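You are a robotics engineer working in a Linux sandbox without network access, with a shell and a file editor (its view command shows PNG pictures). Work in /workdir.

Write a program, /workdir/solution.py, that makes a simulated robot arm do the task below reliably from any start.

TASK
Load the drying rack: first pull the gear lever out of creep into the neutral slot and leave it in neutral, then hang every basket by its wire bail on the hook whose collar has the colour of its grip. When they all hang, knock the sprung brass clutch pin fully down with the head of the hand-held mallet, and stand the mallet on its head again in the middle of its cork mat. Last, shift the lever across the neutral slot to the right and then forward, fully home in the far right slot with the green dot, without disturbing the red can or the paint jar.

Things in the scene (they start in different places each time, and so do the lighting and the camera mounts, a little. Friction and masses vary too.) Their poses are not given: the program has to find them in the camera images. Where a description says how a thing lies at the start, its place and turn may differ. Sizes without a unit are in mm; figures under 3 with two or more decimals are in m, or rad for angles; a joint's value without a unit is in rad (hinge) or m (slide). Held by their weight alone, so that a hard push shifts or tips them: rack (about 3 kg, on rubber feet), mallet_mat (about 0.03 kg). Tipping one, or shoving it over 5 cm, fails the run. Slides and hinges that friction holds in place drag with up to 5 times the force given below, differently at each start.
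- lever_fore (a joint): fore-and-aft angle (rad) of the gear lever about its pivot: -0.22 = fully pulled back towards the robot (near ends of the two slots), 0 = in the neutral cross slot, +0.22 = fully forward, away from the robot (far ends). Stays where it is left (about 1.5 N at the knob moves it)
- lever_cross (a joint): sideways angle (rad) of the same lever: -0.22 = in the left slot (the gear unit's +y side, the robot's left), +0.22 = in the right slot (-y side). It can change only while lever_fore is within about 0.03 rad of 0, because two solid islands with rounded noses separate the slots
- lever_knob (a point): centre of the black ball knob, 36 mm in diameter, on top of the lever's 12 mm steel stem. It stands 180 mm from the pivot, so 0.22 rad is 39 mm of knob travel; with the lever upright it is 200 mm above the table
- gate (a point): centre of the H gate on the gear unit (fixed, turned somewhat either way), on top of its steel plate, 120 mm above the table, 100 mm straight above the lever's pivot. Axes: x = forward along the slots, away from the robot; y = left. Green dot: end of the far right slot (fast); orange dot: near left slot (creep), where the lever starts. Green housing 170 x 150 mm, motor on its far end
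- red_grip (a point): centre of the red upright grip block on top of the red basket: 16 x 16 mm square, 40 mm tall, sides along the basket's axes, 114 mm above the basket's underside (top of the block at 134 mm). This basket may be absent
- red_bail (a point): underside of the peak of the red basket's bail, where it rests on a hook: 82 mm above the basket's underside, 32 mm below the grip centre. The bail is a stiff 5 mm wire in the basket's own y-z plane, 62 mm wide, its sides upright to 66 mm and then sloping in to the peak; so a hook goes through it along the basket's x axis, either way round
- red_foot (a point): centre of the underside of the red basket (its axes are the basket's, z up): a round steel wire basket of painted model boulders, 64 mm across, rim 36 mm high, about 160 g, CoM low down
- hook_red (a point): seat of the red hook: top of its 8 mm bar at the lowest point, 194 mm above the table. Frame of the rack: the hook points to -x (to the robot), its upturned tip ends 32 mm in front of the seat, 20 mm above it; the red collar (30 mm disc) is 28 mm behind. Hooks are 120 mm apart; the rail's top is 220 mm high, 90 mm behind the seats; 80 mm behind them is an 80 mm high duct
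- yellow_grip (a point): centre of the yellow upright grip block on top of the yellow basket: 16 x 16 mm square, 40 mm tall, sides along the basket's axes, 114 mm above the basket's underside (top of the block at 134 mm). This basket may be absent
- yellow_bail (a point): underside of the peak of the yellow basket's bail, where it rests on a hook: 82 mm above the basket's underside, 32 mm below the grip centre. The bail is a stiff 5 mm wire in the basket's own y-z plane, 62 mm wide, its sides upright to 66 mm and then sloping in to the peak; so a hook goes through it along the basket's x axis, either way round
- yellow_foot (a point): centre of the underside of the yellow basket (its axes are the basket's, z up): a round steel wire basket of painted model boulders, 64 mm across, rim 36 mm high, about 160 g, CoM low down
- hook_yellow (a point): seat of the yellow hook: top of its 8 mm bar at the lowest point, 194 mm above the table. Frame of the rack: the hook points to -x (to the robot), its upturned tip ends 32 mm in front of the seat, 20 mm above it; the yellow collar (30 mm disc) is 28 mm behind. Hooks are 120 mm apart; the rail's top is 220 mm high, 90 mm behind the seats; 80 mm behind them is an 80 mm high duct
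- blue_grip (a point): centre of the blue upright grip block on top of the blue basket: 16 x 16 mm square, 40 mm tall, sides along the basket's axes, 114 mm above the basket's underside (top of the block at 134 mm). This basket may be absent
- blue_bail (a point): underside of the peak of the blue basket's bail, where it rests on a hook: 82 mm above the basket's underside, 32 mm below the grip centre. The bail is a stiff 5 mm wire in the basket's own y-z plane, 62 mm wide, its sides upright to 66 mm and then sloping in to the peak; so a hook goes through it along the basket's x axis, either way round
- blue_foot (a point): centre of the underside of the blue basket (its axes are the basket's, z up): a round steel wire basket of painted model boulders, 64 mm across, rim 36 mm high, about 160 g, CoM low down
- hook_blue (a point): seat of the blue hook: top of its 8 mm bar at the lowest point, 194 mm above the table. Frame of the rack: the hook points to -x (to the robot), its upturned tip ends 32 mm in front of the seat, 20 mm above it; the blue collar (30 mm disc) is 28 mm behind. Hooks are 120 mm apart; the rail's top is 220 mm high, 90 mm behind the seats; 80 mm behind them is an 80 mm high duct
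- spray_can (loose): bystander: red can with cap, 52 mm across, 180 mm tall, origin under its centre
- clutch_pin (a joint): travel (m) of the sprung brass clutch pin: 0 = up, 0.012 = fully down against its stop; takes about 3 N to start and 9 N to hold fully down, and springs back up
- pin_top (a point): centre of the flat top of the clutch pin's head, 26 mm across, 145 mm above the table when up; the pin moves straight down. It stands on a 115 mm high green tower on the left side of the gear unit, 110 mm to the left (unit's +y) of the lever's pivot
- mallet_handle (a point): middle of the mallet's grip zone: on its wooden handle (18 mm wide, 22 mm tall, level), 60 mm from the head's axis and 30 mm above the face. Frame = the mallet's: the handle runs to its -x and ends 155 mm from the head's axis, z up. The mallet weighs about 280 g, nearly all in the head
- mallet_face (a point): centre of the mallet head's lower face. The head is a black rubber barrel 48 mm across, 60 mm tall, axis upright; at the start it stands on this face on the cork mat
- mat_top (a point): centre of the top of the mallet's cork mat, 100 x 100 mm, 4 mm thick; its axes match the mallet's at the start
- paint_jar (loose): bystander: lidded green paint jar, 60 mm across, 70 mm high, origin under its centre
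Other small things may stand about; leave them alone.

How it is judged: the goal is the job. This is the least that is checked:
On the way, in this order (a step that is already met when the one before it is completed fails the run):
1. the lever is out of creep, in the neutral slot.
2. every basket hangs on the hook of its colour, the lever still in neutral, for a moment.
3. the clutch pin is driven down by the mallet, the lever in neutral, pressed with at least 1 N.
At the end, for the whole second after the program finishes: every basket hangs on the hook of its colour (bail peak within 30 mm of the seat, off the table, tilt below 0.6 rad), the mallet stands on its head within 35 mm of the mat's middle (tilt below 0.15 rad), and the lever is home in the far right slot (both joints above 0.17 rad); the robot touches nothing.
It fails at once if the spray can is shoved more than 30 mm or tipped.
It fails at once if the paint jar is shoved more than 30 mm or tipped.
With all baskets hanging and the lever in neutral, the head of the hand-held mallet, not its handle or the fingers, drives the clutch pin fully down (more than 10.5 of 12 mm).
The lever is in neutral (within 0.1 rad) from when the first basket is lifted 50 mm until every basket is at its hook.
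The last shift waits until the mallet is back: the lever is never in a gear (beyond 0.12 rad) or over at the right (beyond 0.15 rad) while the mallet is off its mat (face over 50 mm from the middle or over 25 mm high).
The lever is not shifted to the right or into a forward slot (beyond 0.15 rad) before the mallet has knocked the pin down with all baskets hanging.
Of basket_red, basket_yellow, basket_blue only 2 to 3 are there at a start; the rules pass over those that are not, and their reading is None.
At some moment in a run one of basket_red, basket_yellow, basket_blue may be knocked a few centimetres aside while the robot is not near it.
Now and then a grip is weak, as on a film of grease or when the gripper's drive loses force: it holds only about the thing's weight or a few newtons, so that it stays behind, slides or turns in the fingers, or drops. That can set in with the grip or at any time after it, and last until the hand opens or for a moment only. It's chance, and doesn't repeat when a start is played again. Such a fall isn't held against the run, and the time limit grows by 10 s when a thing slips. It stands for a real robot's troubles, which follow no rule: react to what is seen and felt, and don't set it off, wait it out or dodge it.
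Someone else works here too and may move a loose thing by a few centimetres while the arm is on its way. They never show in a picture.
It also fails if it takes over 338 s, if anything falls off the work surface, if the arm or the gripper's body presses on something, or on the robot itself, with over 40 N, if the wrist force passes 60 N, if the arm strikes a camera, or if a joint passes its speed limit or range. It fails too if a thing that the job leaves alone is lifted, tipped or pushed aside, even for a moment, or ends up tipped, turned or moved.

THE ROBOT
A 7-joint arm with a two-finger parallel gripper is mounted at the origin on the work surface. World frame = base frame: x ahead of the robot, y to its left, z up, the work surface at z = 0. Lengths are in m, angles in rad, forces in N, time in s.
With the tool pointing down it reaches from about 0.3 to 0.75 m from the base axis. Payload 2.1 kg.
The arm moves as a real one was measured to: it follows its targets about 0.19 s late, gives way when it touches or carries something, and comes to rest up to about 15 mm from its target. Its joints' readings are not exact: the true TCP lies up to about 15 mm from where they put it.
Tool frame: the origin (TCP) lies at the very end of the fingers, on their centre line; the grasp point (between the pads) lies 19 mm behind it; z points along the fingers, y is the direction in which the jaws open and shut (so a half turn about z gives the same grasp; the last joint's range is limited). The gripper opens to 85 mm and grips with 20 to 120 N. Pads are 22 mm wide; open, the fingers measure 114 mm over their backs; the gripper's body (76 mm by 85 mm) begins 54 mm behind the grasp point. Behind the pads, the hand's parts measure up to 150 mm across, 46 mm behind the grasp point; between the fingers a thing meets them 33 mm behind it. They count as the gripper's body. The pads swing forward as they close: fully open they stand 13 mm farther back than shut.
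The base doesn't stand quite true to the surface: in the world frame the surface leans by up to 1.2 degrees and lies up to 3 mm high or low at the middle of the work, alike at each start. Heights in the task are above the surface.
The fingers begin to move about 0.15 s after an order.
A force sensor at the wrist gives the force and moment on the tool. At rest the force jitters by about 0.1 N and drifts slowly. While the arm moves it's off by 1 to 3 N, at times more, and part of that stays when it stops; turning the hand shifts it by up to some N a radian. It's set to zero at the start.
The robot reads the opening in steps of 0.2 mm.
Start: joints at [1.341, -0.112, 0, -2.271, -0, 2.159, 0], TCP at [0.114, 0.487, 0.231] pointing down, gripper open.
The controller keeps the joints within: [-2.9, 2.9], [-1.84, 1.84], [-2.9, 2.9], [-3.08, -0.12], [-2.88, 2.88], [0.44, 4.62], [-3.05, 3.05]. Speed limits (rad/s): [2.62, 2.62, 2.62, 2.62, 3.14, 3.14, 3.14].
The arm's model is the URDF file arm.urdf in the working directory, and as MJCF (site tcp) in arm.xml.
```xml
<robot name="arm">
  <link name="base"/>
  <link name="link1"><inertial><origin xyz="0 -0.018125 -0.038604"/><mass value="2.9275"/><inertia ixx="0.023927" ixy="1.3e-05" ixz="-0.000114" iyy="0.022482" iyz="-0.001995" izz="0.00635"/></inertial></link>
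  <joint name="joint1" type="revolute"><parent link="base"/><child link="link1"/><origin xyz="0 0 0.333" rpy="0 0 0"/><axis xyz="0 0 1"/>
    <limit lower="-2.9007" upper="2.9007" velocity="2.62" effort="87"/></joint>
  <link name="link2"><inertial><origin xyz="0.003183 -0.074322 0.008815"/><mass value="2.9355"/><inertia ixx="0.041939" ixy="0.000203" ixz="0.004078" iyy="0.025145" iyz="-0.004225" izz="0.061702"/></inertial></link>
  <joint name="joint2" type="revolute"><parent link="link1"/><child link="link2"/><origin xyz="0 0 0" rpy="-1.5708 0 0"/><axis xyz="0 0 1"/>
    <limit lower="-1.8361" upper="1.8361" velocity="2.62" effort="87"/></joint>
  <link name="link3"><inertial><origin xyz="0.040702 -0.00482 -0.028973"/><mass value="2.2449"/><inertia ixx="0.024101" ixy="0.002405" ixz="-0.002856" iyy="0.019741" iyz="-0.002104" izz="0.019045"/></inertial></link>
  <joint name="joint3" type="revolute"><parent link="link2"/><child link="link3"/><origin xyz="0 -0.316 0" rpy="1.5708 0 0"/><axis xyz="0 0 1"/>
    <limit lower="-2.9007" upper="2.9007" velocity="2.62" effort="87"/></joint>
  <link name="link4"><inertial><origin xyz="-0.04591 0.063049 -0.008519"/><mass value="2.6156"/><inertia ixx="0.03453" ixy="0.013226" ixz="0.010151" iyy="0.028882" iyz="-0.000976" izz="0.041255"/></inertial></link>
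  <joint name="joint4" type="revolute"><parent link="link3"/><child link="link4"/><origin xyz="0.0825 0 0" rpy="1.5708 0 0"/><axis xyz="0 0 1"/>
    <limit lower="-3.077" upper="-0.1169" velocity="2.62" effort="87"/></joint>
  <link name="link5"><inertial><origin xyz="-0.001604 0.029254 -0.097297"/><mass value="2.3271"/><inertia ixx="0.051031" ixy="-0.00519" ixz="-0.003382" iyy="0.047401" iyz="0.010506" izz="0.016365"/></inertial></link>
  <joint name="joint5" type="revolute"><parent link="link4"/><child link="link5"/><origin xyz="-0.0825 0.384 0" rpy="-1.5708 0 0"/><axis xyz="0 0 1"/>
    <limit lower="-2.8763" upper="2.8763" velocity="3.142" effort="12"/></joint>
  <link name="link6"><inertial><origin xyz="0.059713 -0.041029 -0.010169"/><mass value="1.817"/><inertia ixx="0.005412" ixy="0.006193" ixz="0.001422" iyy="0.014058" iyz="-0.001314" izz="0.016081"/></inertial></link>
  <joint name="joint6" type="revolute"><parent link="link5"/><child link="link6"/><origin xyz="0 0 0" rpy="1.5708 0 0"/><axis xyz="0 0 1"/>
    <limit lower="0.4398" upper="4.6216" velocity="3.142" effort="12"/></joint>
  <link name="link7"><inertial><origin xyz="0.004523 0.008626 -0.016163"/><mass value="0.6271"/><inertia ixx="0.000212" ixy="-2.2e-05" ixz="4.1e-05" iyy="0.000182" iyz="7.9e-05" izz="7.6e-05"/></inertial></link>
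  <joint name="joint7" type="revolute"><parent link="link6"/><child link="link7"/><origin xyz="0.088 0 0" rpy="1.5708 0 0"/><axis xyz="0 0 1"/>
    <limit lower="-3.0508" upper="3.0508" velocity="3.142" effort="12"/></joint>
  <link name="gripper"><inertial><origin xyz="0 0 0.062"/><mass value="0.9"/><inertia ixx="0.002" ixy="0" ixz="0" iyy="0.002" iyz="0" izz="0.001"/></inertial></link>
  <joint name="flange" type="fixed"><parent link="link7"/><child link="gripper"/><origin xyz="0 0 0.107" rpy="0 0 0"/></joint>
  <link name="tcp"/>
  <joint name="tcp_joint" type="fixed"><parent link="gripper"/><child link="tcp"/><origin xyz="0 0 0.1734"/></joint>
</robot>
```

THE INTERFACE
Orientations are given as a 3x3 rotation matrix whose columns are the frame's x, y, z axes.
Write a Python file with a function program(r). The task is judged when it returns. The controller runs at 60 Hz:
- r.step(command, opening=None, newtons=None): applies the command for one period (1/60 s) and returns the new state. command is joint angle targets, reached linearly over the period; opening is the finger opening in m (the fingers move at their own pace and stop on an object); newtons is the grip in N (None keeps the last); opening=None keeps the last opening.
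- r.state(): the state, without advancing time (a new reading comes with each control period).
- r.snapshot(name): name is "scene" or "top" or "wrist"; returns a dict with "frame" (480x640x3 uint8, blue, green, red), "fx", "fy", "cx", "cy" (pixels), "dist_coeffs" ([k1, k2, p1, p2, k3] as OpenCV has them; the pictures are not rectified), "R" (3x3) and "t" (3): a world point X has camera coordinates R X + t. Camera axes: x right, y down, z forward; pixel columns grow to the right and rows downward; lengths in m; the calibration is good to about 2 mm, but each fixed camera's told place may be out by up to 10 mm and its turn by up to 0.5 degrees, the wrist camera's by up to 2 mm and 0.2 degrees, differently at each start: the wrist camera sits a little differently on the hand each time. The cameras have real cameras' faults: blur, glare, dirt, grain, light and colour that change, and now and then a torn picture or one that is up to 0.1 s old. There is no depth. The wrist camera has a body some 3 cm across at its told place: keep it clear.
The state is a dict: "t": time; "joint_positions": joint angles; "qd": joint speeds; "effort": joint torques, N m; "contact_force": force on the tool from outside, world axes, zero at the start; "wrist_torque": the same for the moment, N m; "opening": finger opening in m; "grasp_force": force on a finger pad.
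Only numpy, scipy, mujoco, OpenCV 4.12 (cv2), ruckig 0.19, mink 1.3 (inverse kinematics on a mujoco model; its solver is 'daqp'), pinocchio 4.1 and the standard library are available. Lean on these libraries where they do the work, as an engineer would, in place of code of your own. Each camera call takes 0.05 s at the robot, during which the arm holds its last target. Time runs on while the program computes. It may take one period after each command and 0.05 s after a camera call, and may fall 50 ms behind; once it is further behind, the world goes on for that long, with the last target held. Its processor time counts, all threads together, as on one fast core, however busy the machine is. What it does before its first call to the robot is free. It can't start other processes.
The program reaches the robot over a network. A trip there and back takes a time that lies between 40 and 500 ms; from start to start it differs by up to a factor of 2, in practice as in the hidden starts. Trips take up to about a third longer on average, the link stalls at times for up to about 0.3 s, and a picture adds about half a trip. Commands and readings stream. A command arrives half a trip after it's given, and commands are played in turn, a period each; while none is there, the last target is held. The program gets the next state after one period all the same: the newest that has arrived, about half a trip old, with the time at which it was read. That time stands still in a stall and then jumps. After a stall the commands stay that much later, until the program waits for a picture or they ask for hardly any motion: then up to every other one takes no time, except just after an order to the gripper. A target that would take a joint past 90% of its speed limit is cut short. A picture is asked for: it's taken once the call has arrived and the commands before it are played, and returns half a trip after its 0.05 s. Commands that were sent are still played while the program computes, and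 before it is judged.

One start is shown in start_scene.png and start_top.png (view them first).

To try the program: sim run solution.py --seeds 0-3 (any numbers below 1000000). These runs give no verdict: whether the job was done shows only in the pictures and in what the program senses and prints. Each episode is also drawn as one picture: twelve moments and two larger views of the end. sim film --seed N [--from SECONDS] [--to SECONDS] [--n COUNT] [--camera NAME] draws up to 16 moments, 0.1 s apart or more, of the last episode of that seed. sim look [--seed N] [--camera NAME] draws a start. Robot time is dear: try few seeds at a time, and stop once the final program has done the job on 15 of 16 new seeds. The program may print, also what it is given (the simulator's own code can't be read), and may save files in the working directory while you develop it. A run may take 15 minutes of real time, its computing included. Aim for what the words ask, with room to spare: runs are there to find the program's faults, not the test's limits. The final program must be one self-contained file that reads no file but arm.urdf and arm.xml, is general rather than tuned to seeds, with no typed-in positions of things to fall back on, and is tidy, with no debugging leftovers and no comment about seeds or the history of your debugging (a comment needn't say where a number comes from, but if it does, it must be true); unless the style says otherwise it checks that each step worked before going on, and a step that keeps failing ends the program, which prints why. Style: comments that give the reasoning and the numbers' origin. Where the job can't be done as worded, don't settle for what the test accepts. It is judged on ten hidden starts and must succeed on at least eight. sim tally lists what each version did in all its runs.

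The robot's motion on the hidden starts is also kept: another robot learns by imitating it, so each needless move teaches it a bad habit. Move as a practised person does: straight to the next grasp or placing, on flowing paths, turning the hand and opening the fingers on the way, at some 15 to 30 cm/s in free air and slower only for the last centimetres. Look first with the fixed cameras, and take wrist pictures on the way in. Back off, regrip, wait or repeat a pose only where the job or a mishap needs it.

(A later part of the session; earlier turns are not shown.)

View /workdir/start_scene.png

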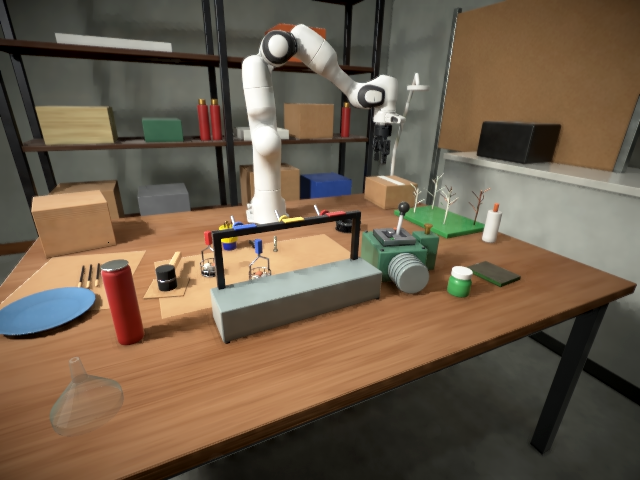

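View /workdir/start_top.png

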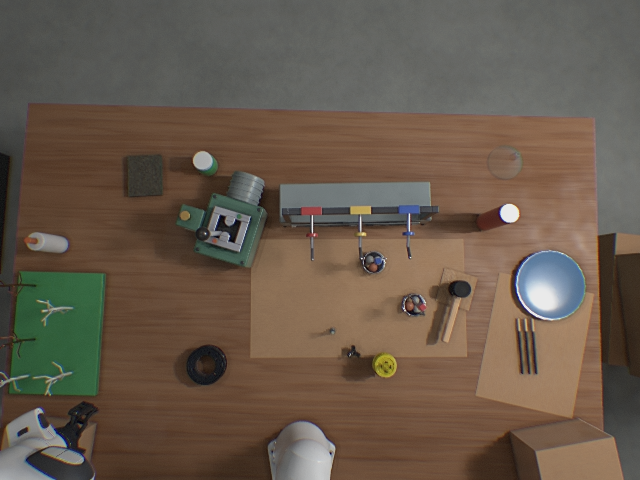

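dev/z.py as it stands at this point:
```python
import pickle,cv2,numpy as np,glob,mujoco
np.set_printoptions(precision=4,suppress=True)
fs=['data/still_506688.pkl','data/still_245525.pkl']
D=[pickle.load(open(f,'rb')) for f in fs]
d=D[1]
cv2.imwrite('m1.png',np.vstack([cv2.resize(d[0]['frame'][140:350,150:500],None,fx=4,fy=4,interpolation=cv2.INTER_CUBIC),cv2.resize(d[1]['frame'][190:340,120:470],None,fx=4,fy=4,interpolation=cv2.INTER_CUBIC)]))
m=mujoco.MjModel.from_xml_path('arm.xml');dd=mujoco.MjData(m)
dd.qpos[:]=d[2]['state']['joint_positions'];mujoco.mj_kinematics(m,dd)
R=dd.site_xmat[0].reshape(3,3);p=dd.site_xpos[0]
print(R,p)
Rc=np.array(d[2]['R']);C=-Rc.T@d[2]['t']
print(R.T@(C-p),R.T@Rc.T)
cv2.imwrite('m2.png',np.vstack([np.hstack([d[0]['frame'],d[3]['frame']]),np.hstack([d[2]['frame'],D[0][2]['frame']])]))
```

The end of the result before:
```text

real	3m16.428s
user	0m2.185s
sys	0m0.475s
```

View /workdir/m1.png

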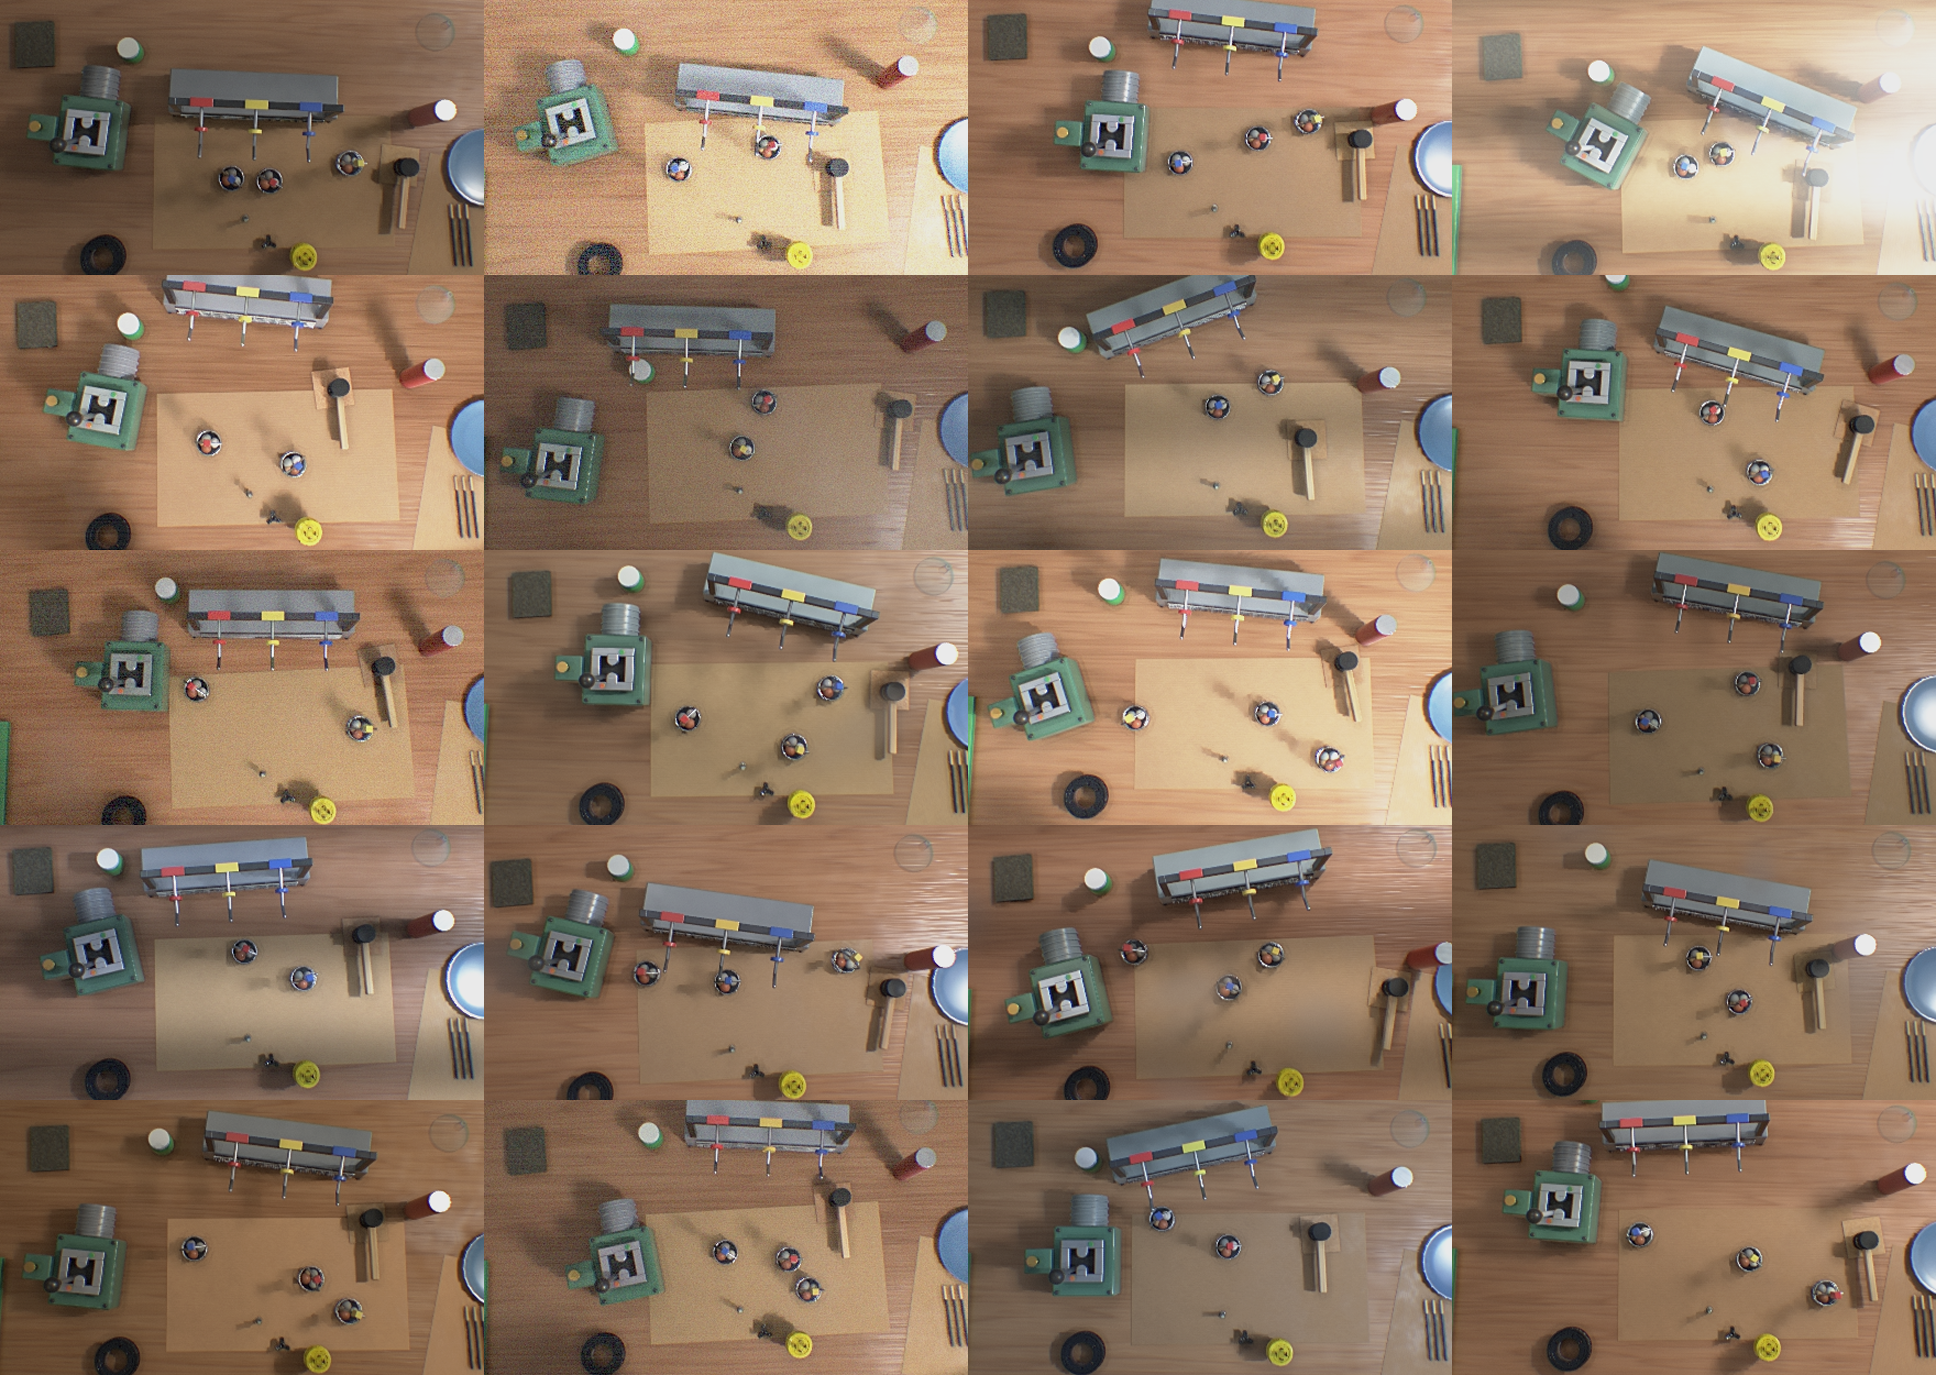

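```bash
cd /workdir; cat > dev/z.py <<'E'
import pickle,cv2,numpy as np
np.set_printoptions(precision=4,suppress=True)
p=pickle.load(open('data/still_245525.pkl','rb'))[0]
def bp(u,v,z):
    u=(u+.5)/4-.5+150;v=(v+.5)/4-.5+140
    R=np.array(p['R']);C=-R.T@p['t'];d=R.T@[(u-p['cx'])/p['fx'],(v-p['cy'])/p['fy'],1]
    return C+d*(z-C[2])/d[2]
for n,a in dict(red=(454,156,.222),yel=(648,147,.222),blue=(841,140,.222),rc=(461,254,.2),yc=(652,247,.2),tip=(656,340,.214),gate=(338,552,.12),pin=(157,546,.145),knob=(248,598,.192),bg=(610,494,.134),yg=(813,608,.134),rg=(1003,479,.134),head=(1143,437,.064),hend=(1132,660,.045)).items(): print(n,bp(*a))
E
python dev/z.py
cat > dev/survey.py <<'E'
import numpy as np, pickle, mujoco
from scipy.spatial.transform import Rotation as Rot, Slerp
m=mujoco.MjModel.from_xml_path('arm.xml');d=mujoco.MjData(m)
def fk(q):
    d.qpos[:]=q;mujoco.mj_kinematics(m,d);mujoco.mj_comPos(m,d);return d.site_xpos[0].copy(),d.site_xmat[0].reshape(3,3).copy()
def ik(q,p,R):
    q=q.copy();J=np.zeros((6,7))
    for _ in range(3):
        a,b=fk(q);mujoco.mj_jacSite(m,d,J[:3],J[3:],0)
        e=np.r_[p-a,Rot.from_matrix(R@b.T).as_rotvec()];Ji=np.linalg.pinv(J)
        n=np.zeros(7);n[2]=-.05*q[2]
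        q+=Ji@e+n-Ji@J@n
    return q
def H(yaw,tilt=0): return Rot.from_euler('ZY',[yaw,-tilt]).as_matrix()@np.diag([1,-1,-1.])
def program(r):
    log=[];pics=[];q=r.state()['joint_positions'].copy()
    def step(o=None):
        s=r.step(q,o);log.append((q.copy(),s))
    def snap(n):
        p=r.snapshot(n);p['name']=n;p['state']=r.state();p['i']=len(log);pics.append(p)
    def go(p,R,o=None):
        nonlocal q
        a,b=fk(q);p=np.array(p);T=max(.8,np.linalg.norm(p-a)/.18);N=int(T*60);S=Slerp([0,1],Rot.from_matrix([b,R]))
        for i in range(1,N+1):
            u=i/N;u=min(1,u**3*(10-15*u+6*u*u));q=ik(q,a+(p-a)*u,S(u).as_matrix());step(o)
        for i in range(50): step()
        x,y=fk(log[-1][1]['joint_positions']);print(len(pics),np.round((x-p)*1e3,1),np.round(Rot.from_matrix(y@R.T).as_rotvec(),3),np.round(log[-1][1]['joint_positions']-q,4),np.round(log[-1][1]['contact_force'],1))
        snap('wrist')
    snap('top');snap('scene')
    go([.39,.26,.36],H(0));go([.39,.27,.27],H(0));go([.43,.23,.27],H(0));go([.47,.28,.27],H(0));go([.42,.20,.27],H(.8));snap('top');snap('scene')
    go([.44,.07,.28],H(0,.35));go([.42,.10,.20],H(-.7,.35),.05);go([.36,-.05,.19],H(0,.35));go([.40,-.05,.19],H(0,0))
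    go([.50,.05,.30],H(0,.2));go([.53,.05,.27],H(0,.2));go([.53,-.07,.27],H(0,.2));go([.60,.05,.32],H(0,0));go([.66,.0,.33],H(.3,0));snap('top');snap('scene')
    go([.44,-.17,.2],H(.5,.2));go([.44,-.27,.22],H(0));go([.44,-.28,.12],H(0));snap('top');snap('scene')
    pickle.dump((log,pics),open('/workdir/data/survey.pkl','wb'))
E
sim run dev/survey.py --seeds 1
```

```text
red [0.725  0.0997 0.222 ]
yel [ 0.7283 -0.0198  0.222 ]
blue [ 0.7303 -0.1388  0.222 ]
rc [0.6682 0.0982 0.2   ]
yc [ 0.6703 -0.0209  0.2   ]
tip [ 0.6089 -0.0225  0.214 ]
gate [0.4895 0.1883 0.12  ]
pin [0.494  0.2994 0.145 ]
knob [0.4578 0.2299 0.192 ]
bg [0.5225 0.0099 0.134 ]
yg [ 0.4466 -0.1192  0.134 ]
rg [ 0.5272 -0.2448  0.134 ]
head [ 0.5611 -0.3548  0.064 ]
hend [ 0.4094 -0.3435  0.045 ]
seed 1: ran (39.99 s)
  peaks (forces smoothed over 0.04 s; joint_speed as a share of its limit): {'wrist_N': 2.72, 'joint_speed': 0.69}; upsets: ['basket_yellow knocked at 34.6 s']
  printed:
    2 [ 2.5 -0.1 -1.9] [ 0.01  -0.016  0.015] [ 0.0137 -0.009  -0.0147 -0.0176 -0.0051  0.0271 -0.0142] [-5.4  0.3 -0. ]
    3 [ 1.5 -3.1 -0.4] [-0.016  0.012  0.015] [ 0.007   0.0137 -0.0104  0.0173 -0.01   -0.0227 -0.0138] [-5.   0.3  0.4]
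    4 [-4.5 -3.7  0.7] [-0.009  0.008 -0.011] [ 0.0104 -0.0091 -0.0103 -0.005  -0.0065 -0.0153  0.014 ] [-5.5  0.1  0.2]
    5 [ 1.6 -5.  -0.7] [-0.005 -0.008  0.014] [-0.0074 -0.0062  0.0017 -0.0102 -0.0096  0.0084 -0.0155] [-5.3  0.1  0. ]
    6 [3.5 1.4 1.1] [-0.005  0.01  -0.013] [ 0.0105  0.0196 -0.0102  0.0254 -0.0025 -0.0173  0.0148] [-2.  -0.8  0. ]
    9 [1.7 3.1 0.6] [0.008 0.023 0.013] [ 0.0105  0.0203 -0.0099  0.0264  0.0181 -0.0265 -0.0239] [-6.2  0.4 -1.3]
    10 [-0.8 -0.7 -0.8] [0.005 0.005 0.009] [-0.0187 -0.0041  0.0141 -0.0057  0.02    0.008  -0.0278] [-7.9  3.4 -1.1]
    11 [ 1.7 -2.1  0.4] [-0.009  0.021 -0.007] [ 0.0136  0.0204 -0.0092  0.0244 -0.0276 -0.0243  0.0293] [-6.2  0.3 -1.1]
    12 [ 3.2 -1.7 -2.5] [-0.016 -0.015 -0.004] [ 0.0162  0.0031 -0.0127 -0.0088 -0.025   0.0286  0.025 ] [-5.5  0.1  0.1]
    13 [ 1.2  0.3 -0.9] [ 0.007 -0.015  0.009] [-0.0176 -0.0062  0.0139 -0.014   0.0157  0.0236 -0.021 ] [-5.6  0.4 -0.7]
    14 [-3.9  0.5 -0.3] [0.008 0.012 0.009] [-0.0176 -0.0047  0.0145 -0.0018  0.0194 -0.0133 -0.0232] [-5.9  0.1 -0.6]
    15 [-4.7 -0.5  0.6] [-0.013  0.01  -0.002] [ 0.014  -0.0096 -0.0101 -0.0055 -0.0242 -0.0116  0.0197] [-5.7  0.1 -0.6]
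    16 [ 2.2  1.1 -2.7] [ 0.013 -0.016  0.008] [-0.0134 -0.0065  0.0108 -0.0194  0.0106  0.0299 -0.0139] [-5.  -0.1 -0.1]
    17 [ 1.6  0.8 -0.6] [ 0.007 -0.018 -0.014] [ 0.0002 -0.0122 -0.002  -0.0234  0.0078  0.0288  0.011 ] [-4.5 -0.4 -0.2]
    20 [ 3.1 -0.9 -1. ] [ 0.001  0.025 -0.001] [ 0.0158  0.0245 -0.0123  0.0303 -0.024  -0.026   0.0253] [-4.1 -1.  -0.8]
    21 [ 3.7  2.2 -1.2] [ 0.004 -0.025  0.011] [ 0.01   -0.0058 -0.0091 -0.015   0.0194  0.0281 -0.0219] [-5.4  0.2  0.2]
    22 [ 0.5  4.5 -2.3] [ 0.017  0.008 -0.004] [ 0.0144  0.0081 -0.0102  0.0082  0.0174 -0.0162 -0.0048] [-5.1  0.2 -0.1]
seed 1 drawn, picture: /workdir/pics/film_5_1.png
1 run
```

```bash
cd /workdir; cat > dev/z.py <<'E'
import pickle,cv2,numpy as np
log,pics=pickle.load(open('data/survey.pkl','rb'))
W=[p['frame'] for p in pics if p['name']=='wrist'];W.append(W[0]*0)
cv2.imwrite('m1.png',np.vstack([np.hstack(W[i:i+3]) for i in range(0,9,3)]))
cv2.imwrite('m2.png',np.vstack([np.hstack(W[i:i+3]) for i in range(9,18,3)]))
Q=np.array([l[0] for l in log]);M=np.array([l[1]['joint_positions'] for l in log]);T=np.array([l[1]['t'] for l in log]);F=np.array([l[1]['contact_force'] for l in log])
img=np.full((1400,1900,3),255,np.uint8)
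N=950
for j in range(7):
    lo,hi=min(Q[:N,j].min(),M[:N,j].min()),max(Q[:N,j].max(),M[:N,j].max())
    if j in(0,6): lo,hi=Q[150:N,j].min()-.02,Q[150:N,j].max()+.02
    for A,c in((Q,(0,0,255)),(M,(255,0,0))):
        cv2.polylines(img,[np.c_[np.arange(N)*2,j*200+195-190*np.clip((A[:N,j]-lo)/(hi-lo),0,1)].astype(np.int32)],False,c)
    cv2.putText(img,'%.3f'%(hi-lo),(5,j*200+20),0,.6,(0,0,0))
cv2.imwrite('m3.png',img)
E
python dev/z.py
```

View /workdir/m1.png

View /workdir/m2.png

View /workdir/m3.png

View /workdir/pics/film_5_1.png

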